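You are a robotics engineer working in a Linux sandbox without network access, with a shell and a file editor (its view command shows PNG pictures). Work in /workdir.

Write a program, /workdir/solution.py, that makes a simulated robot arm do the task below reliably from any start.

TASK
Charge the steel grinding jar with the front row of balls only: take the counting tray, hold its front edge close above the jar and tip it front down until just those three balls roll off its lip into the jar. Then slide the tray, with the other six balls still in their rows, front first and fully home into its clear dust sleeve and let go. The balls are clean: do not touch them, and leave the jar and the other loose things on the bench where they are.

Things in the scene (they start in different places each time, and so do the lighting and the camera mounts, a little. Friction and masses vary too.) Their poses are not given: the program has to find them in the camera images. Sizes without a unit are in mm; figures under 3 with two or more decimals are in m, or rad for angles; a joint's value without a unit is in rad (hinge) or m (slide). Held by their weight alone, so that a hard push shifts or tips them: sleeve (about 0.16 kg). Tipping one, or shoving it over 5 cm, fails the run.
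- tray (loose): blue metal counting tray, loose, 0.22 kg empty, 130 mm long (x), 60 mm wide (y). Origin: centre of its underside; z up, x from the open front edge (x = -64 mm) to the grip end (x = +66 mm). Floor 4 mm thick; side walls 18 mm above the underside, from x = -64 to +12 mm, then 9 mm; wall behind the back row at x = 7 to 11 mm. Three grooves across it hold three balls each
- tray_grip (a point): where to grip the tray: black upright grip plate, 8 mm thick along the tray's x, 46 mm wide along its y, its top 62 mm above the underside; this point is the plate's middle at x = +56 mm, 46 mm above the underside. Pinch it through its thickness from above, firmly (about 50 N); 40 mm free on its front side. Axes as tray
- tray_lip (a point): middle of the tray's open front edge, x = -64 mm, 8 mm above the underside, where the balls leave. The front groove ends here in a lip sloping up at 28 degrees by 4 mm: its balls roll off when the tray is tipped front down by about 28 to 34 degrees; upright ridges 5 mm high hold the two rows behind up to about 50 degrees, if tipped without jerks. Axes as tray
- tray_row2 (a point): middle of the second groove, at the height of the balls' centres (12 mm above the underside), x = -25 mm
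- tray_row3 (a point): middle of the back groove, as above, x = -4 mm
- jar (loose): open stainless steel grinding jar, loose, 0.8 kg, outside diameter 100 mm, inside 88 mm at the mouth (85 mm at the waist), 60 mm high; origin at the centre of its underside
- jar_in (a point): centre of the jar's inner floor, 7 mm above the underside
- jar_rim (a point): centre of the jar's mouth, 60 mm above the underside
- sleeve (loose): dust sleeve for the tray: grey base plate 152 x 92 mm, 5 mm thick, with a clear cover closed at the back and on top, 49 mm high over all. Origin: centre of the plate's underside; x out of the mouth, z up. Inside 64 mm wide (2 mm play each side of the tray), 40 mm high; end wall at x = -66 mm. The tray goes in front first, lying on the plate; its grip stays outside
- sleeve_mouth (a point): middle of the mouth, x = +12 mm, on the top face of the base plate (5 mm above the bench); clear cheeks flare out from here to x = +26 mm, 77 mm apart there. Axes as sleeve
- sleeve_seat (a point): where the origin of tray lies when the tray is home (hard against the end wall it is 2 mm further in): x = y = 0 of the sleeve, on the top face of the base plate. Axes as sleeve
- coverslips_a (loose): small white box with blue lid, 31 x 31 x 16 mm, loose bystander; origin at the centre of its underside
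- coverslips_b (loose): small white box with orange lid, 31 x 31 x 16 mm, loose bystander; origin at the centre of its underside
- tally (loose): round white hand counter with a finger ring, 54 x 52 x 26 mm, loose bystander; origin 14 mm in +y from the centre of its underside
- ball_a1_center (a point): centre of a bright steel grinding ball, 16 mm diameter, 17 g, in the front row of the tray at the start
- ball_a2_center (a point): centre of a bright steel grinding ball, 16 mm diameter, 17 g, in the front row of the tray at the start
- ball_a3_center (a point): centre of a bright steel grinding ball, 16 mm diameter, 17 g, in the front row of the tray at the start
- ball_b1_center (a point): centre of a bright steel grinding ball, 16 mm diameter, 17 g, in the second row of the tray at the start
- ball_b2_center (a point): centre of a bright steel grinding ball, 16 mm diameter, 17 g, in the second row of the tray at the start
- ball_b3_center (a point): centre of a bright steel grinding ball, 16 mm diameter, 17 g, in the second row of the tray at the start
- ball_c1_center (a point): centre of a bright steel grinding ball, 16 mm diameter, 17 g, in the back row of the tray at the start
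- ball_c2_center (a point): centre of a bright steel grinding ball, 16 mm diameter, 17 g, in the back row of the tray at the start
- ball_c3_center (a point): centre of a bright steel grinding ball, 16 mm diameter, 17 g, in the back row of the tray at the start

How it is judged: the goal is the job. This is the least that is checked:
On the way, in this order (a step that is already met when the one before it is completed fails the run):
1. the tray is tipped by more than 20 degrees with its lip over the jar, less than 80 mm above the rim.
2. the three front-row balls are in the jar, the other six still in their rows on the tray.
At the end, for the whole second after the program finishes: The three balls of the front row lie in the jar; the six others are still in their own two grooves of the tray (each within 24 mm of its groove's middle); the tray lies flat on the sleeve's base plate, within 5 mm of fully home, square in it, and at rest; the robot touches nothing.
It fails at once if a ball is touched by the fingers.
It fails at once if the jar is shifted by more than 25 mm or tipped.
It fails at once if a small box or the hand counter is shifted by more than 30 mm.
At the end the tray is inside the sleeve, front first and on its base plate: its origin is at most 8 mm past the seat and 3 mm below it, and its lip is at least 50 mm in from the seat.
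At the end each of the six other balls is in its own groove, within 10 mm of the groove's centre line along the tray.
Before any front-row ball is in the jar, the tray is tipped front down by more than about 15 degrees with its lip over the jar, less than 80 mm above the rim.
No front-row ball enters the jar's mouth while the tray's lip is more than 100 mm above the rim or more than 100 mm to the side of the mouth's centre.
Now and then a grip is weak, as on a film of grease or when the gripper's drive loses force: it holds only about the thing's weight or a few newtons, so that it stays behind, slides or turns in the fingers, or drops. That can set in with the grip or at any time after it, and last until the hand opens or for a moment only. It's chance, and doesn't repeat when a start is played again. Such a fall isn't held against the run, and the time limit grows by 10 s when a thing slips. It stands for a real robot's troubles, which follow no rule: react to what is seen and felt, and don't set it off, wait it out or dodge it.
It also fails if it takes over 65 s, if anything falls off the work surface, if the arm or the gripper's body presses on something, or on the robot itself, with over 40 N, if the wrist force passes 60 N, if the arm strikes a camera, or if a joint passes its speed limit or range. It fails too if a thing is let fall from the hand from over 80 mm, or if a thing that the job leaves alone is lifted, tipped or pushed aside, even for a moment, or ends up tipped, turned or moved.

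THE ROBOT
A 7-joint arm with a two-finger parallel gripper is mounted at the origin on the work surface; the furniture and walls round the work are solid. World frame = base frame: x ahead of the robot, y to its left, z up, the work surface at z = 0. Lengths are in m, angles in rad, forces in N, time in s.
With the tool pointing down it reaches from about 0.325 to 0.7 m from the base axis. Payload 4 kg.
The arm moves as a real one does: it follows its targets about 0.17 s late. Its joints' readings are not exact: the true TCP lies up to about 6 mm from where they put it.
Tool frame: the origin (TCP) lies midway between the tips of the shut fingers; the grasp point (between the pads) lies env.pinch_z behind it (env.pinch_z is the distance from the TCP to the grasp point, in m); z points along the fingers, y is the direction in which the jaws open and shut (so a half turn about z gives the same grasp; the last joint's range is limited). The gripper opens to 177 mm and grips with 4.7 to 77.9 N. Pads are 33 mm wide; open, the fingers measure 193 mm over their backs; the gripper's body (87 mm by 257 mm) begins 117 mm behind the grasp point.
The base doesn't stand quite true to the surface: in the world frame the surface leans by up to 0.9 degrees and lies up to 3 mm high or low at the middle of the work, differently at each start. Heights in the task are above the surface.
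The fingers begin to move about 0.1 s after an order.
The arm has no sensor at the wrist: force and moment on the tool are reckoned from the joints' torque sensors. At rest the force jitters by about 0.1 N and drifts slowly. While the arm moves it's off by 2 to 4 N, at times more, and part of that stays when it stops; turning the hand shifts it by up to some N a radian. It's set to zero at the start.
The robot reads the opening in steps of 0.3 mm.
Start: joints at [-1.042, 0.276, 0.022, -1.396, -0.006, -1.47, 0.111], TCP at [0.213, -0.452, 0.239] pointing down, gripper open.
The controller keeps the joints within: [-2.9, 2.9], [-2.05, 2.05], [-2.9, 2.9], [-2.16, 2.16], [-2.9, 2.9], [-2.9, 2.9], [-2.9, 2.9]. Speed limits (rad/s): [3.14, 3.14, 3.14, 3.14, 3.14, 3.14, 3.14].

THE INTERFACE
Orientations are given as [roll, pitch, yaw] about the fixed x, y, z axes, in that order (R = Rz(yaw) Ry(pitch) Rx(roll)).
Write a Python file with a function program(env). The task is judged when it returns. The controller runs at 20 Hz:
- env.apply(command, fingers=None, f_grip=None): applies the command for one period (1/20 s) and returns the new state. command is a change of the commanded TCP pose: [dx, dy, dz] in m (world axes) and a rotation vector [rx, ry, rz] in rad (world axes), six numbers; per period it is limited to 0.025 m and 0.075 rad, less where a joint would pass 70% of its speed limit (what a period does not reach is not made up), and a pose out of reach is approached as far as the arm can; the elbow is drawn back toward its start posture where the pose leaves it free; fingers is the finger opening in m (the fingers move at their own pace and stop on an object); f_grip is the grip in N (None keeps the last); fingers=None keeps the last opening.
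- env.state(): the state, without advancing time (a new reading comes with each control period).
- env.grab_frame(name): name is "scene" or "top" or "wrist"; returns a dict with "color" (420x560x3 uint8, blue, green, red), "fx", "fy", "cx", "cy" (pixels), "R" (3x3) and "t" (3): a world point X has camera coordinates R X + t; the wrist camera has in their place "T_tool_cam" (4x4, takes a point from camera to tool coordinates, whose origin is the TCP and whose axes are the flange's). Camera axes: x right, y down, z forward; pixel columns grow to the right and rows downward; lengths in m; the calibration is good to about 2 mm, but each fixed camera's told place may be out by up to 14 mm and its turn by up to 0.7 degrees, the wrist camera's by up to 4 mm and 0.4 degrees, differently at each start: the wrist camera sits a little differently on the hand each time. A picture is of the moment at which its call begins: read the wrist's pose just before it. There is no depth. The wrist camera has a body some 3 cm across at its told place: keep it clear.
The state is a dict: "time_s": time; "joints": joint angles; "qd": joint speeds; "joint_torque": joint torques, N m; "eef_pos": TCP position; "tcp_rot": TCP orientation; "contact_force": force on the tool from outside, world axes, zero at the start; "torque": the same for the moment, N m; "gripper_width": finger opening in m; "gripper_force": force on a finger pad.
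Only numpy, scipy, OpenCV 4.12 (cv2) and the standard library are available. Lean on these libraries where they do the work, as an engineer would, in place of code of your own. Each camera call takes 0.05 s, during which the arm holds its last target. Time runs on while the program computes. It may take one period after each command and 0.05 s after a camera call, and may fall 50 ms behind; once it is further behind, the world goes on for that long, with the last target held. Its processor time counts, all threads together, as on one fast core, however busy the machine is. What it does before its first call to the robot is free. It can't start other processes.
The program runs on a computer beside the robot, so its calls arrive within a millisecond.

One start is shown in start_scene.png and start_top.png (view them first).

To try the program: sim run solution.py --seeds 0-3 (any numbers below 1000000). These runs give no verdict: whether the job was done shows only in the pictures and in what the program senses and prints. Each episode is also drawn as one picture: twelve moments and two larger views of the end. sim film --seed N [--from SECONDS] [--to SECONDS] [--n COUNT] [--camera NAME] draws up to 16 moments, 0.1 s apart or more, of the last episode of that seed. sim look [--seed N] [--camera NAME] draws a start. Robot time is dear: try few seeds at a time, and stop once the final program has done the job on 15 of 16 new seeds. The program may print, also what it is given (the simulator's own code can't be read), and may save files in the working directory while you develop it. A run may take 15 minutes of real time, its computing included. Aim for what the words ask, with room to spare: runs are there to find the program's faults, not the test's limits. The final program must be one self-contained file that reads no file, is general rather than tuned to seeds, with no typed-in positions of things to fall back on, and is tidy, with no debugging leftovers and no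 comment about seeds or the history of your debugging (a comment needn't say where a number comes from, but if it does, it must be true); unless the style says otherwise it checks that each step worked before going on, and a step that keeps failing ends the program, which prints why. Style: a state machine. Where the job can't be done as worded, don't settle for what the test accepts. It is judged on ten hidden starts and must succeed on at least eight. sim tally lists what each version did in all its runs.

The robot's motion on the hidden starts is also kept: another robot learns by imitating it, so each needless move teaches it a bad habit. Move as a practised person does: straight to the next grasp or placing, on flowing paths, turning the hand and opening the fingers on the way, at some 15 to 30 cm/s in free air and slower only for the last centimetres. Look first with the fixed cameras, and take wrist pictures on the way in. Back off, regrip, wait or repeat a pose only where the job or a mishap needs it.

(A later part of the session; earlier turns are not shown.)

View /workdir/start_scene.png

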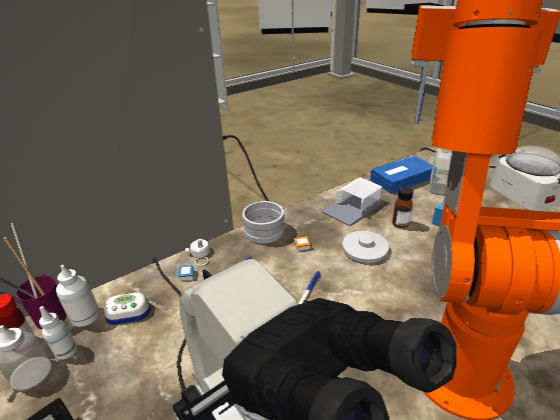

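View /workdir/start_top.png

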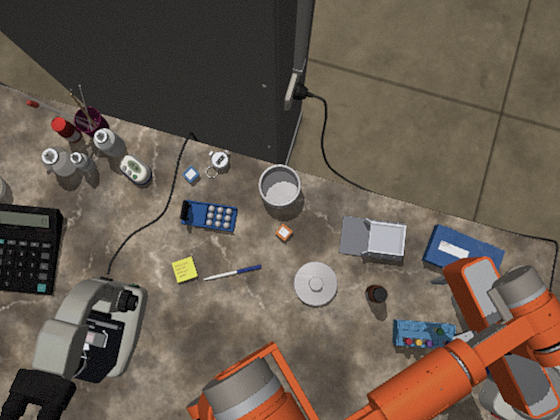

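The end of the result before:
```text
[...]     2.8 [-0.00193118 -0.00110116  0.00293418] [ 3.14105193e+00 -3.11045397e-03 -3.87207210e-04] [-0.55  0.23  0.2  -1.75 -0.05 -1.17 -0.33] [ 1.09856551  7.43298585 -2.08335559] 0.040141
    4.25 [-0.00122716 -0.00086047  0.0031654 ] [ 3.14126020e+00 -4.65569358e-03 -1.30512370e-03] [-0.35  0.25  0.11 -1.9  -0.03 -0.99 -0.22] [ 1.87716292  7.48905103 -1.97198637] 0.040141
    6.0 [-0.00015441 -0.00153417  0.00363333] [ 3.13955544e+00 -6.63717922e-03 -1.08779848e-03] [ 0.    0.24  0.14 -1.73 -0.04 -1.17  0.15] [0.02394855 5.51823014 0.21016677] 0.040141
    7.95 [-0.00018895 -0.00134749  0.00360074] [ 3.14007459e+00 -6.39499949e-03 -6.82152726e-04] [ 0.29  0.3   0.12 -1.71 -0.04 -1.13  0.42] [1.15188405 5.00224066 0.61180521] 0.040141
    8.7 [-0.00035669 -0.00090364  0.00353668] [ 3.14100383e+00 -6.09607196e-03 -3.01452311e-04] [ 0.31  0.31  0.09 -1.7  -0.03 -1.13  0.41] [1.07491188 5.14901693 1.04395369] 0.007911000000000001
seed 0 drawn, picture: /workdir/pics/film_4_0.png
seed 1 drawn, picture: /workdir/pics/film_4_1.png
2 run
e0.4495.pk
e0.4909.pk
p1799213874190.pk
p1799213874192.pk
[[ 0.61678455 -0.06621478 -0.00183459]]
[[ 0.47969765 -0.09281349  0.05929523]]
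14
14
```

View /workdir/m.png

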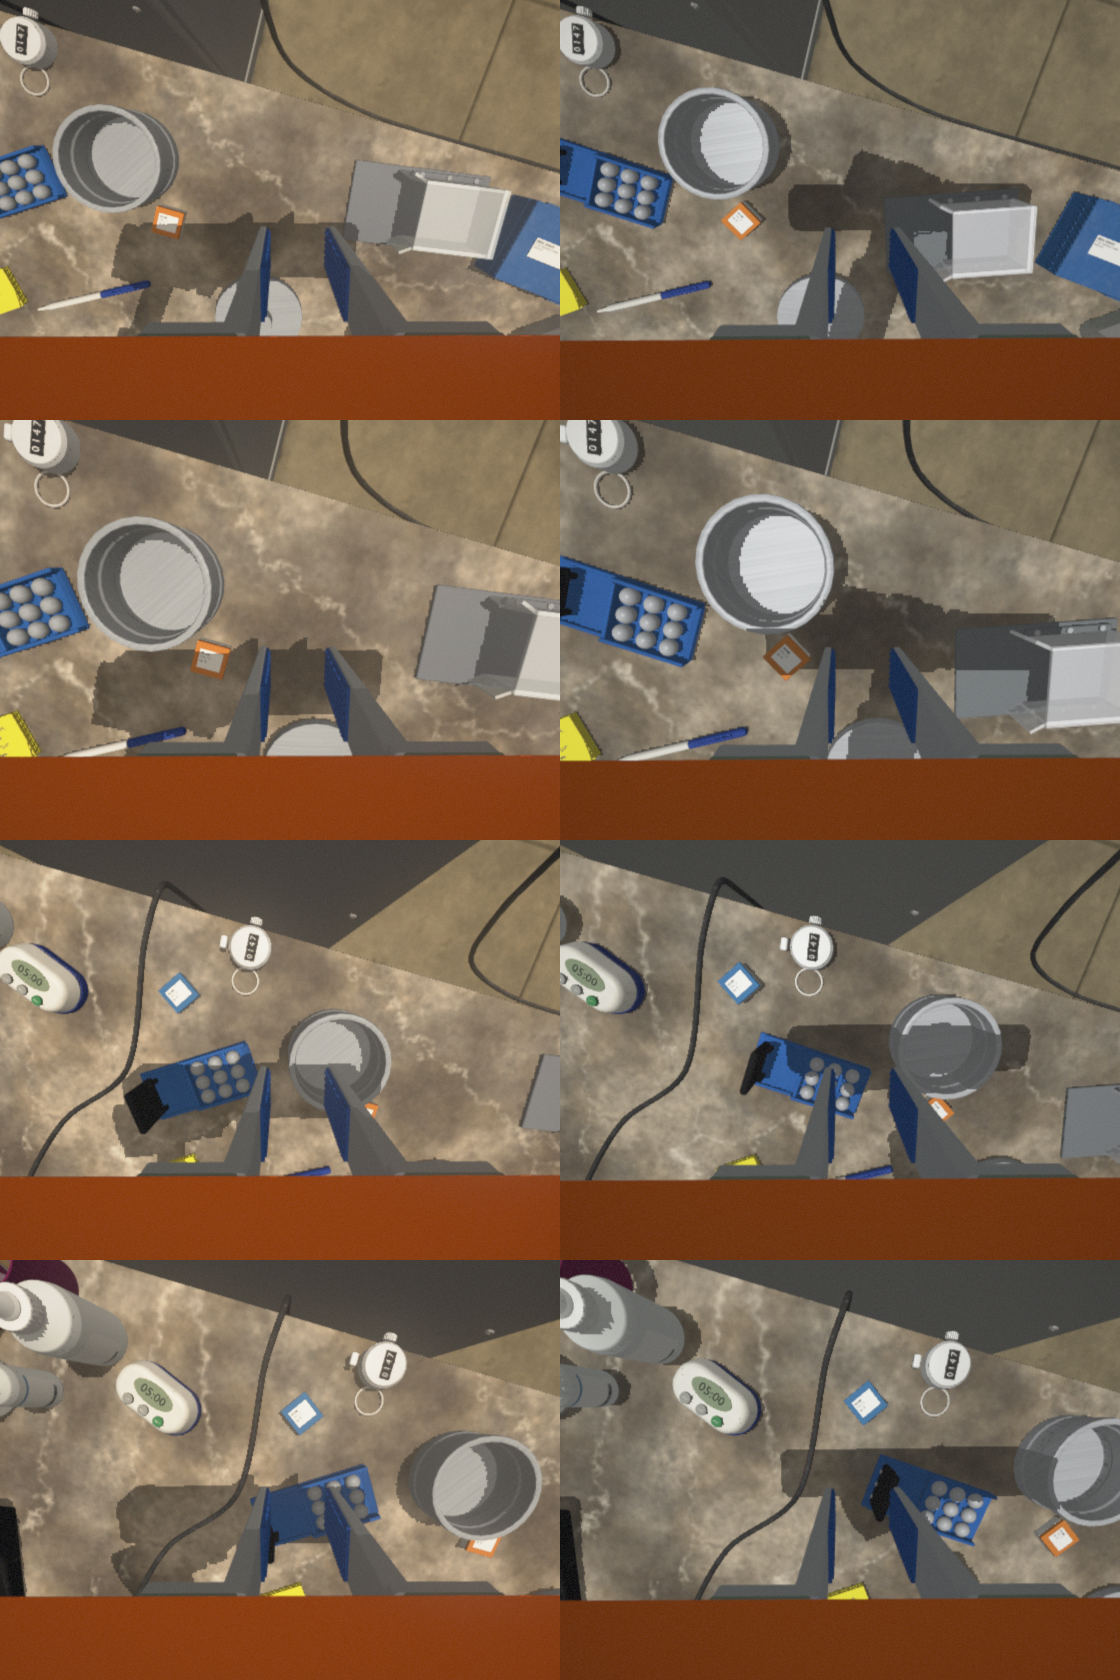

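```bash
cd /workdir; cat > u.py <<'E'
import pickle,glob,cv2,numpy as np
from scipy.spatial.transform import Rotation as Ro
def Tt(s):
    T=np.eye(4);T[:3,:3]=Ro.from_euler('xyz',s['tcp_rot']).as_matrix();T[:3,3]=s['eef_pos'];return T
def K(f): return np.array([[f['fx'],0,f['cx']],[0,f['fy'],f['cy']],[0,0,1]])
def P(s,f): return K(f)@(np.c_[f['R'],f['t']] if 'R' in f else np.linalg.inv(Tt(s)@f['T_tool_cam'])[:3])
def tri(obs):
    A=[]
    for (s,f),(u,v) in obs:
        p=P(s,f);A+=[u*p[2]-p[0],v*p[2]-p[1]]
    X=np.linalg.svd(np.array(A))[2][-1];return X[:3]/X[3]
def zoom(im,x0,y0,w,h,k):
    z=cv2.resize(im[y0:y0+h,x0:x0+w],None,fx=k,fy=k,interpolation=cv2.INTER_CUBIC)
    return z
A=pickle.load(open('d/e0.4495.pk','rb'));B=pickle.load(open('d/e0.4909.pk','rb'))
E
python3 -c "
from u import *
print(tri([(A[2][7],(353,76)),(A[2][-2],(490,71)),(A[2][5],(138,9))]))
print(tri([(B[2][7],(355,72)),(B[2][-2],(493,68)),(B[2][5],(135,5))]))
cv2.imwrite('m.png',np.vstack([np.hstack([zoom(A[2][5][1]['color'],330,145,200,140,4),zoom(B[2][5][1]['color'],300,165,200,140,4)]),np.hstack([zoom(A[2][6][1]['color'],360,150,200,140,4),zoom(B[2][6][1]['color'],360,185,200,140,4)]),np.hstack([zoom(A[2][7][1]['color'],110,180,200,140,4),zoom(B[2][-1][1]['color'],260,180,200,140,4)])]))
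cv2.imwrite('m2.png',np.vstack([np.hstack([X[2][i][1]['color'] for i in (1,2,3)]) for X in (A,B)]))
"
```

View /workdir/m.png

View /workdir/m2.png

```text
[ 0.61069661 -0.06343311  0.00229009]
[ 0.61028866 -0.06537639  0.00792777]
```

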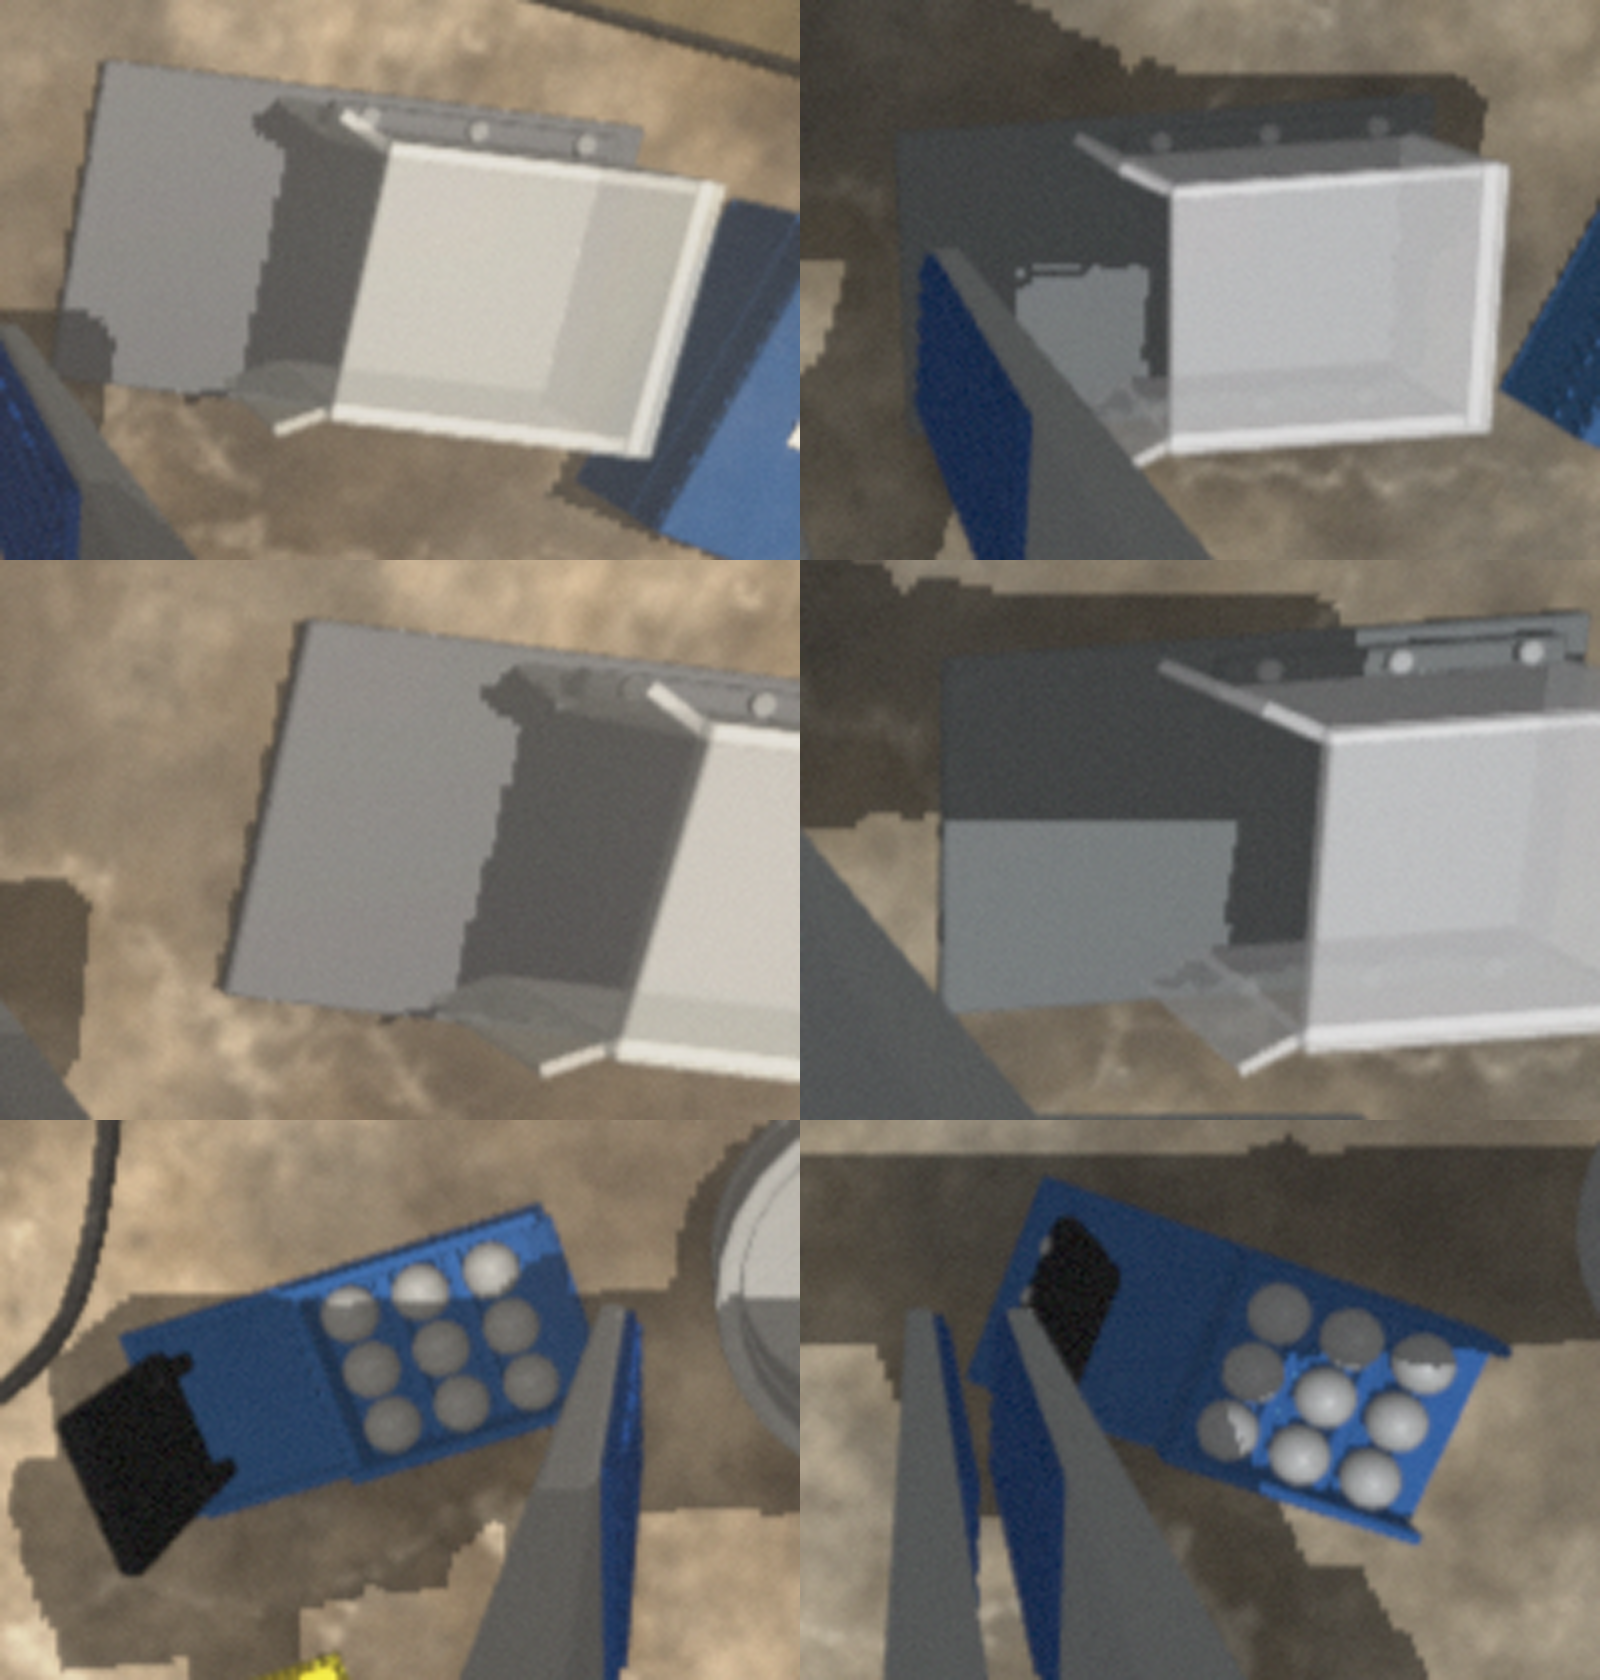

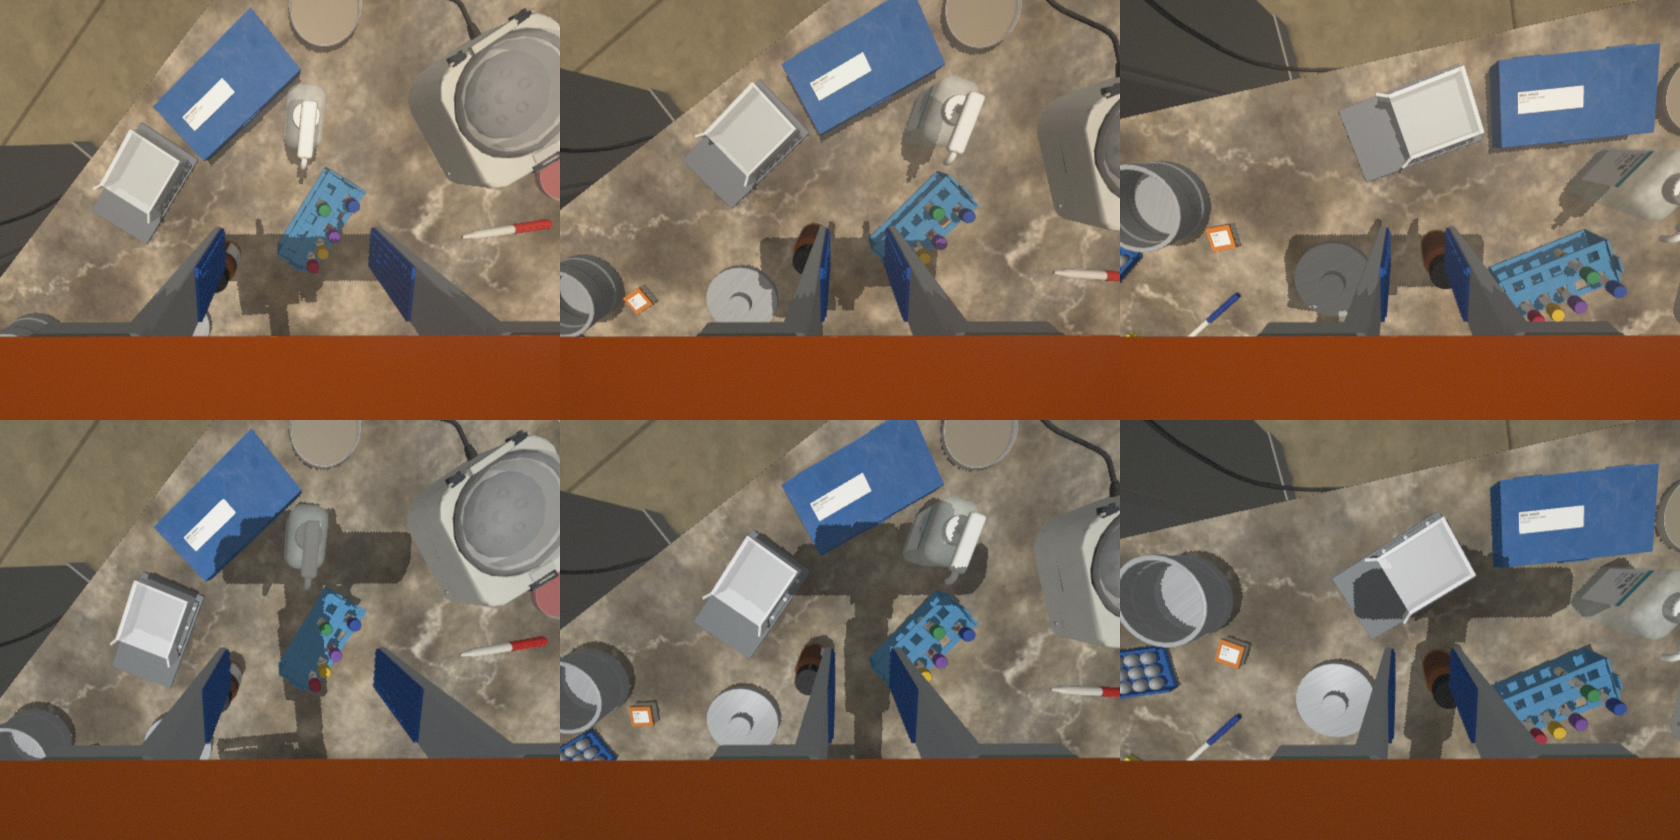

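```bash
cd /workdir; for s in $(seq 9 47); do sim look --seed $s --camera top >/dev/null; done; ls pics | wc -l
cat > vis.py <<'E'
"""Pour the front row of balls from the counting tray into the jar, then stow the tray in its sleeve.

The top camera finds tray, jar and sleeve; wrist pictures taken on the way refine them by fitting
their edges.  A pose is [x, y, z, roll, pitch, yaw] in m and rad.
"""
import cv2
import numpy as np
from scipy.ndimage import map_coordinates
from scipy.optimize import least_squares
from scipy.spatial.transform import Rotation

cv2.setNumThreads(1)
MM = 1e-3
DEG = np.pi / 180

# The things, in their own frames.
TRAY_GRIP = np.array([56, 0, 46]) * MM
TRAY_LIP = np.array([-64, 0, 8]) * MM
TRAY_BOX = np.array([[x, y, z] for z in (0, 20) for x, y in
                     ((-64, -30), (66, -30), (66, 30), (-64, 30))]) * MM
ROWS_X = np.array([-46, -25, -4]) * MM
BALL_Z = 12 * MM
BALL_DIAMETER = 16 * MM
JAR_RADIUS = 50 * MM
JAR_HEIGHT = 60 * MM
PLATE_TOP = 5 * MM


# ---------------------------------------------------------------- geometry

def matrix(pose):
    T = np.eye(4)
    T[:3, :3] = Rotation.from_euler("xyz", pose[3:]).as_matrix()
    T[:3, 3] = pose[:3]
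    return T


def pose_of(T):
    return np.r_[T[:3, 3], Rotation.from_matrix(T[:3, :3]).as_euler("xyz")]


def shift(xyz):
    return matrix(np.r_[xyz, 0, 0, 0])


def transform(T, points):
    return points @ T[:3, :3].T + T[:3, 3]


def difference(a, b):
    """Pose a minus pose b, the angles taken the short way round."""
    d = a - b
    d[3:] = (d[3:] + np.pi) % (2 * np.pi) - np.pi
    return d


def tool_matrix(state):
    return matrix(np.r_[state["eef_pos"], state["tcp_rot"]])


# ---------------------------------------------------------------- pictures

TINT, LIGHT = 0, 1


class View:
    """A picture with its camera.  Channel TINT is nil on the brown bench, lit or shaded, and
    positive on grey and blue things; channel LIGHT is the brightness in blue."""

    def __init__(self, frame, state):
        self.color = frame["color"]
        self.tool = tool_matrix(state)
        K = np.array([[frame["fx"], 0, frame["cx"]], [0, frame["fy"], frame["cy"]], [0, 0, 1]])
        on_wrist = "T_tool_cam" in frame
        Rt = np.linalg.inv(self.tool @ frame["T_tool_cam"])[:3] if on_wrist else np.c_[frame["R"], frame["t"]]
        self.P = K @ Rt
        self.eye = -Rt[:, :3].T @ Rt[:, 3]
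        self.free = np.zeros(self.color.shape[:2], np.uint8)
        self.free[5:-5, 5:-5] = 1
        if on_wrist:
            self.hide_hand(state["gripper_width"])
        blue, _, red = cv2.split(cv2.GaussianBlur(self.color.astype(np.float32), (3, 3), 0.7))
        ratio = (blue[::8, ::8] / (red[::8, ::8] + 1))[self.free[::8, ::8] > 0]
        self.channels = np.array([blue - np.float32(np.percentile(ratio, 40)) * red, blue])

    def project(self, points):
        h = transform(self.P, points)
        return h[..., :2] / h[..., 2:]

    def hide(self, points):
        hull = cv2.convexHull(self.project(points).round().astype(np.int32))
        cv2.fillConvexPoly(self.free, hull, 0)
        cv2.polylines(self.free, [hull], True, 0, 14)

    def hide_hand(self, opening):
        body = [[x, y, -0.128] for x in (0, 0.044) for y in (-0.13, 0.13)]
        self.hide(transform(self.tool, np.array(body)))
        for side in (-1, 1):
            finger = [[x * half, side * (opening / 2 + y * thick), z] for x in (-1, 1) for y in (0, 1)
                      for z, half, thick in ((0, 0.012, 0.006), (-0.128, 0.024, 0.016))]
            self.hide(transform(self.tool, np.array(finger)))

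    def sees(self, pixels):
        return sample(self.free, pixels, order=0) > 0

    def plan_view(self, image, z, cell, reach=0.7):
        """The image laid out on the plane at height z, and the world xy of each of its cells."""
        xy = np.dstack(np.meshgrid(np.arange(0, reach, cell), np.arange(-reach, reach, cell)))
        H = self.P @ np.array([[cell, 0, 0], [0, cell, -reach], [0, 0, z], [0, 0, 1]])
        flags = cv2.INTER_LINEAR | cv2.WARP_INVERSE_MAP
        return cv2.warpPerspective(image, H, xy.shape[1::-1], flags=flags), xy


def sample(image, pixels, order=1):
    return map_coordinates(image, [pixels[..., 1], pixels[..., 0]], order=order)


def is_blue(color):
    color = color.astype(np.float32)
    return color[..., 0] > 1.45 * color[..., 2] + 8


def colors_at(view, points):
    pixels = view.project(points)
    return np.stack([sample(view.color[..., c], pixels) for c in range(3)], -1)


# ---------------------------------------------------------------- finding things from above

def within_reach(xy):
    radius = np.linalg.norm(xy, axis=-1)
    return (radius > 0.3) & (radius < 0.7)


def find_tray(view):
    """The blue patch of the tray's size that has balls at one end and a black plate at the other."""
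    cell = 2 * MM
    plan, xy = view.plan_view(view.color, BALL_Z, cell)
    mask = cv2.morphologyEx(is_blue(plan).astype(np.uint8), cv2.MORPH_CLOSE, np.ones((9, 9), np.uint8))
    balls = np.array([[x, y * MM, BALL_Z] for x in ROWS_X for y in (-17, 0, 17)])
    deck = np.array([[x, y, 4] for x in (20, 30, 40) for y in (-15, 0, 15)]) * MM
    plate = np.array([[56, y, z] for y in (-12, 0, 12) for z in (35, 55)]) * MM
    best, best_score = None, 2.0
    for contour in cv2.findContours(mask, cv2.RETR_EXTERNAL, cv2.CHAIN_APPROX_SIMPLE)[0]:
        centre, (w, h), angle = cv2.minAreaRect(contour)
        centre = xy[0, 0] + cell * np.array(centre)
        if not (0.095 < cell * max(w, h) < 0.16 and 0.045 < cell * min(w, h) < 0.08 and within_reach(centre)):
            continue
        axis = (angle if w > h else angle + 90) * DEG
        for yaw in (axis, axis - np.pi):
            for slide in np.arange(-6, 13, 2) * MM:
                pose = np.r_[centre + slide * np.array([np.cos(yaw), np.sin(yaw)]), 0, 0, 0, yaw]
                T = matrix(pose)
                score = (np.mean(~is_blue(colors_at(view, transform(T, balls))))
                         + np.mean(is_blue(colors_at(view, transform(T, deck))))
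                         + np.mean(colors_at(view, transform(T, plate)).max(-1) < 50))
                if score > best_score:
                    best, best_score = pose, score
    DBG['tray']=best_score
    return best


def best_match(view, z, size, paint, yaws):
    """The pose at which the tint and brightness given by paint(x, y) best match the plan view."""
    cell = 3 * MM
    tint, light = view.channels
    hue = tint / (light + 10)
    grey = np.clip(hue, 0, 0.16) * (hue < 0.4)
    plans = [view.plan_view(image, z, cell) for image in (grey, np.sqrt(light))]
    half = int(size / 2 / cell)
    xy = plans[0][1][half:-half, half:-half]
    reachable = within_reach(xy)
    u, v = np.meshgrid(*[np.arange(-half, half + 1) * cell / MM] * 2)
    best, best_score = None, 0.9
    for yaw in yaws:
        c, s = np.cos(yaw), np.sin(yaw)
        score = reachable * sum(cv2.matchTemplate(plan, template.astype(np.float32), cv2.TM_CCOEFF_NORMED)
                                for (plan, _), template in zip(plans, paint(c * u + s * v, c * v - s * u)))
        _, peak, _, (col, row) = cv2.minMaxLoc(score)
        if peak > best_score:
            best, best_score = np.r_[xy[row, col], 0, 0, 0, yaw], peak
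    DBG['sl']=best_score
    return best


def find_sleeve(view):
    """A grey plate with a brighter roof over its back half."""
    def paint(x, y):
        plate = (abs(x - 4) < 76) & (abs(y) < 46)
        roof = (abs(x + 29) < 41) & (abs(y) < 36)
        return plate, roof + 0.3 * plate
    return best_match(view, 25 * MM, 190 * MM, paint, np.arange(-180, 180, 8) * DEG)


def find_jar(view):
    """The circle of the jar's size whose rim is brighter than the wall just inside it."""
    cell = 2 * MM
    plan, xy = view.plan_view(view.color[..., 0], JAR_HEIGHT, cell)
    radius = round(JAR_RADIUS / cell)
    circles = cv2.HoughCircles(plan, cv2.HOUGH_GRADIENT, 1, radius, param1=80, param2=14,
                               minRadius=radius - 4, maxRadius=radius + 2)
    angles = np.arange(0, 360, 10) * DEG
    ring = np.c_[np.cos(angles), np.sin(angles)]
    nudges = np.mgrid[-4:4.5:0.5, -4:4.5:0.5].reshape(2, -1).T
    plan = np.log(plan + 10.0)
    best, best_score = None, 0.08
    DBG['jar']=[]
    for circle in [] if circles is None else circles[0]:
        if not within_reach(xy[0, 0] + cell * circle[:2]):
            continue
        centres = circle[:2] + nudges
        wall, rim, bench = (sample(plan, centres[:, None] + ring * r * MM / cell) for r in (41.5, 47, 54))
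        score = np.minimum(np.percentile(rim - wall, 30, axis=1), np.percentile(rim - bench, 30, axis=1))
        DBG['jar'].append(round(score.max(),2))
        if score.max() > best_score:
            best, best_score = np.r_[xy[0, 0] + cell * centres[score.argmax()], 0, 0, 0, 0], score.max()
    DBG['jar']=sorted(DBG['jar'])[-2:]
    return best

DBG={}
E
cat > t1.py <<'E'
from u import A,B
from vis import *
import time,glob
np.set_printoptions(precision=3,suppress=True,legacy='1.25')
ims=[]
for i in range(1,49):
    f=dict(B[1]['top']);f['color']=cv2.imread(f'pics/look_{i}.png');v=View(f,B[0])
    t=time.time();tr=find_tray(v);t1=time.time();j=find_jar(v);t2=time.time();s=find_sleeve(v)
    print(i,[None if p is None else p[[0,1,5]] for p in (tr,j,s)],np.round(DBG['tray'],2),DBG['jar'],round(DBG['sl'],2),np.array([t1-t,t2-t1,time.time()-t2]))
    im=f['color'].copy()
    for p,c in ((tr,(0,255,0)),(j,(0,0,255)),(s,(0,255,255))):
        if p is not None:
            a,b=v.project(transform(matrix(p),np.array([[0,0,.02],[.06,0,.02]]))).astype(int);cv2.circle(im,tuple(a),3,c,-1);cv2.line(im,tuple(a),tuple(b),c)
    ims.append(im[140:310,155:435])
cv2.imwrite('m.png',np.vstack([np.hstack(ims[i:i+6]) for i in range(0,48,6)]))
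E
python3 t1.py
```

View /workdir/m.png

```text
50
1 [array([0.437, 0.059, 1.312]), array([ 0.527, -0.024,  0.   ]), array([ 0.417, -0.319,  1.606])] 3.0 [-0.0, 0.29] 1.79 [0.014 0.013 0.124]
2 [array([0.445, 0.046, 1.228]), array([ 0.486, -0.089,  0.   ]), array([ 0.384, -0.334,  1.606])] 3.0 [-0.0, 0.19] 1.83 [0.011 0.013 0.126]
3 [array([0.463, 0.128, 1.907]), None, array([ 0.447, -0.34 ,  1.466])] 3.0 [0.0, -0.0] 1.72 [0.009 0.012 0.122]
4 [array([0.475, 0.053, 1.518]), None, array([ 0.396, -0.313,  1.466])] 3.0 [-0.01, 0.0] 1.63 [0.012 0.014 0.122]
5 [array([0.401, 0.068, 1.541]), array([ 0.501, -0.055,  0.   ]), array([ 0.39 , -0.295,  1.606])] 3.0 [-0.0, 0.09] 1.65 [0.009 0.015 0.123]
6 [array([0.434, 0.111, 1.406]), array([ 0.52 , -0.057,  0.   ]), array([ 0.402, -0.307,  1.606])] 3.0 [-0.01, 0.34] 1.64 [0.011 0.018 0.128]
7 [array([0.463, 0.07 , 1.463]), None, array([ 0.414, -0.28 ,  1.606])] 3.0 [0.0, 0.03] 1.62 [0.011 0.015 0.121]
8 [array([0.447, 0.075, 1.504]), None, array([ 0.408, -0.328,  1.466])] 3.0 [0.0, 0.07] 1.58 [0.01  0.014 0.12 ]
9 [array([0.427, 0.121, 1.799]), array([ 0.482, -0.068,  0.   ]), array([ 0.399, -0.313,  1.606])] 3.0 [0.0, 0.22] 1.72 [0.011 0.016 0.123]
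10 [array([0.474, 0.045, 1.758]), None, array([ 0.384, -0.352,  1.326])] 3.0 [-0.02, -0.01] 1.63 [0.012 0.014 0.12 ]
11 [array([0.468, 0.122, 1.759]), array([ 0.494, -0.05 ,  0.   ]), array([ 0.396, -0.283,  1.326])] 3.0 [-0.0, 0.29] 1.7 [0.009 0.011 0.121]
12 [array([0.402, 0.074, 1.228]), array([ 0.471, -0.083,  0.   ]), array([ 0.366, -0.313,  1.606])] 3.0 [0.01, 0.37] 1.75 [0.009 0.016 0.121]
13 [array([0.437, 0.122, 1.326]), None, array([ 0.411, -0.331,  1.326])] 3.0 [-0.0, 0.02] 1.6 [0.01  0.013 0.124]
14 [array([0.482, 0.098, 1.424]), None, array([ 0.402, -0.316,  1.326])] 3.0 [0.0, 0.03] 1.7 [0.011 0.013 0.122]
15 [array([0.399, 0.098, 1.406]), array([ 0.495, -0.014,  0.   ]), array([ 0.39 , -0.355,  1.606])] 3.0 [-0.0, 0.56] 1.67 [0.009 0.012 0.122]
16 [array([0.456, 0.099, 1.249]), array([ 0.51 , -0.085,  0.   ]), array([ 0.39 , -0.343,  1.326])] 3.0 [-0.02, 0.13] 1.59 [0.011 0.012 0.122]
17 [array([0.458, 0.064, 1.464]), array([ 0.52 , -0.034,  0.   ]), array([ 0.438, -0.301,  1.745])] 3.0 [0.0, 0.09] 1.64 [0.01  0.013 0.118]
18 [array([0.45 , 0.09 , 1.344]), None, array([ 0.423, -0.31 ,  1.606])] 3.0 [0.0, 0.0] 1.77 [0.011 0.011 0.123]
19 [array([0.439, 0.082, 1.288]), array([ 0.52, -0.06,  0.  ]), array([ 0.414, -0.304,  1.326])] 3.0 [0.01, 0.2] 1.72 [0.007 0.011 0.121]
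20 [array([0.44 , 0.047, 1.3  ]), array([ 0.502, -0.027,  0.   ]), array([ 0.39 , -0.322,  1.326])] 3.0 [0.0, 0.17] 1.7 [0.013 0.016 0.12 ]
21 [array([0.433, 0.087, 1.608]), None, array([ 0.42 , -0.289,  1.606])] 3.0 [0.01, 0.01] 1.64 [0.01  0.017 0.119]
22 [array([0.437, 0.076, 1.212]), array([ 0.492, -0.021,  0.   ]), array([ 0.363, -0.271,  1.326])] 3.0 [-0.0, 0.25] 1.59 [0.011 0.018 0.122]
23 [array([0.424, 0.048, 1.67 ]), array([ 0.479, -0.081,  0.   ]), array([ 0.396, -0.322,  1.326])] 3.0 [-0.01, 0.33] 1.74 [0.01  0.02  0.119]
24 [array([0.47 , 0.107, 1.272]), array([ 0.533, -0.012,  0.   ]), array([ 0.393, -0.313,  1.606])] 3.0 [-0.01, 0.43] 1.77 [0.012 0.015 0.12 ]
25 [array([0.448, 0.06 , 1.571]), array([ 0.517, -0.07 ,  0.   ]), array([ 0.297, -0.199, -2.025])] 3.0 [0.0, 0.09] 1.49 [0.01  0.018 0.123]
26 [array([0.436, 0.051, 1.463]), array([ 0.521, -0.014,  0.   ]), array([ 0.387, -0.316,  1.326])] 3.0 [-0.0, 0.47] 1.75 [0.013 0.014 0.123]
27 [array([0.442, 0.061, 1.729]), array([ 0.491, -0.074,  0.   ]), array([ 0.42 , -0.298,  1.466])] 3.0 [-0.0, 0.5] 1.66 [0.01  0.014 0.121]
28 [array([0.437, 0.088, 1.741]), array([ 0.532, -0.069,  0.   ]), array([ 0.423, -0.31 ,  1.606])] 3.0 [0.0, 0.24] 1.67 [0.011 0.018 0.122]
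29 [array([0.462, 0.129, 1.249]), None, array([ 0.411, -0.277,  1.745])] 3.0 [-0.0, 0.07] 1.65 [0.01  0.013 0.119]
30 [array([0.402, 0.074, 1.406]), None, array([ 0.411, -0.337,  1.326])] 3.0 [-0.01, 0.07] 1.7 [0.012 0.015 0.121]
31 [array([0.446, 0.066, 1.621]), array([ 0.508, -0.052,  0.   ]), array([ 0.402, -0.343,  1.606])] 3.0 [-0.0, 0.36] 1.68 [0.011 0.017 0.12 ]
32 [array([0.448, 0.105, 1.872]), array([0.53 , 0.009, 0.   ]), array([ 0.42 , -0.325,  1.466])] 3.0 [-0.0, 0.13] 1.6 [0.009 0.015 0.121]
33 [array([0.421, 0.094, 1.446]), array([ 0.501, -0.073,  0.   ]), array([ 0.405, -0.277,  1.466])] 3.0 [0.0, 0.17] 1.45 [0.01  0.017 0.119]
34 [array([0.417, 0.067, 1.4  ]), array([ 0.494, -0.076,  0.   ]), array([ 0.393, -0.319,  1.606])] 3.0 [-0.0, 0.34] 1.65 [0.011 0.016 0.122]
35 [array([0.427, 0.108, 1.7  ]), array([ 0.509, -0.029,  0.   ]), array([ 0.42 , -0.316,  1.466])] 2.83 [0.01, 0.21] 1.72 [0.01  0.012 0.12 ]
36 [array([0.465, 0.074, 1.893]), array([ 0.494, -0.055,  0.   ]), array([ 0.39 , -0.322,  1.466])] 3.0 [0.0, 0.55] 1.76 [0.012 0.016 0.125]
37 [array([0.413, 0.054, 1.497]), array([ 0.504, -0.074,  0.   ]), array([ 0.414, -0.307,  1.466])] 3.0 [-0.0, 0.09] 1.71 [0.01  0.015 0.118]
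38 [array([0.452, 0.085, 1.695]), None, array([ 0.381, -0.316,  1.466])] 3.0 [-0.01, 0.06] 1.78 [0.012 0.017 0.122]
39 [array([0.448, 0.078, 1.265]), array([ 0.507, -0.092,  0.   ]), array([ 0.39 , -0.355,  1.466])] 3.0 [-0.01, 0.12] 1.71 [0.01  0.01  0.121]
40 [array([0.457, 0.068, 1.446]), array([ 0.507, -0.076,  0.   ]), array([ 0.426, -0.301,  1.606])] 3.0 [-0.02, 0.4] 1.64 [0.011 0.014 0.12 ]
41 [array([0.455, 0.078, 1.236]), array([ 0.495, -0.074,  0.   ]), array([ 0.378, -0.352,  1.606])] 3.0 [-0.01, 0.12] 1.72 [0.01  0.01  0.118]
42 [array([0.455, 0.1  , 1.803]), None, array([ 0.387, -0.325,  1.606])] 3.0 [-0.03, -0.02] 1.79 [0.011 0.012 0.119]
43 [array([0.451, 0.081, 1.676]), None, array([ 0.366, -0.331,  1.326])] 3.0 [-0.0, 0.05] 1.63 [0.007 0.015 0.119]
44 [array([0.462, 0.04 , 1.831]), None, array([ 0.399, -0.331,  1.466])] 3.0 [-0.01, -0.0] 1.68 [0.011 0.015 0.121]
45 [array([0.437, 0.082, 1.422]), array([ 0.488, -0.09 ,  0.   ]), array([ 0.405, -0.316,  1.466])] 3.0 [-0.01, 0.18] 1.76 [0.01  0.011 0.122]
46 [array([0.42 , 0.069, 1.665]), array([ 0.497, -0.033,  0.   ]), array([ 0.39 , -0.313,  1.326])] 3.0 [-0.0, 0.35] 1.64 [0.011 0.013 0.122]
47 [array([0.436, 0.079, 1.571]), array([ 0.516, -0.042,  0.   ]), array([ 0.426, -0.346,  1.606])] 3.0 [0.01, 0.44] 1.58 [0.008 0.015 0.119]
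48 [array([0.461, 0.086, 1.326]), None, array([ 0.438, -0.325,  1.606])] 3.0 [-0.0, 0.07] 1.62 [0.011 0.015 0.125]
```

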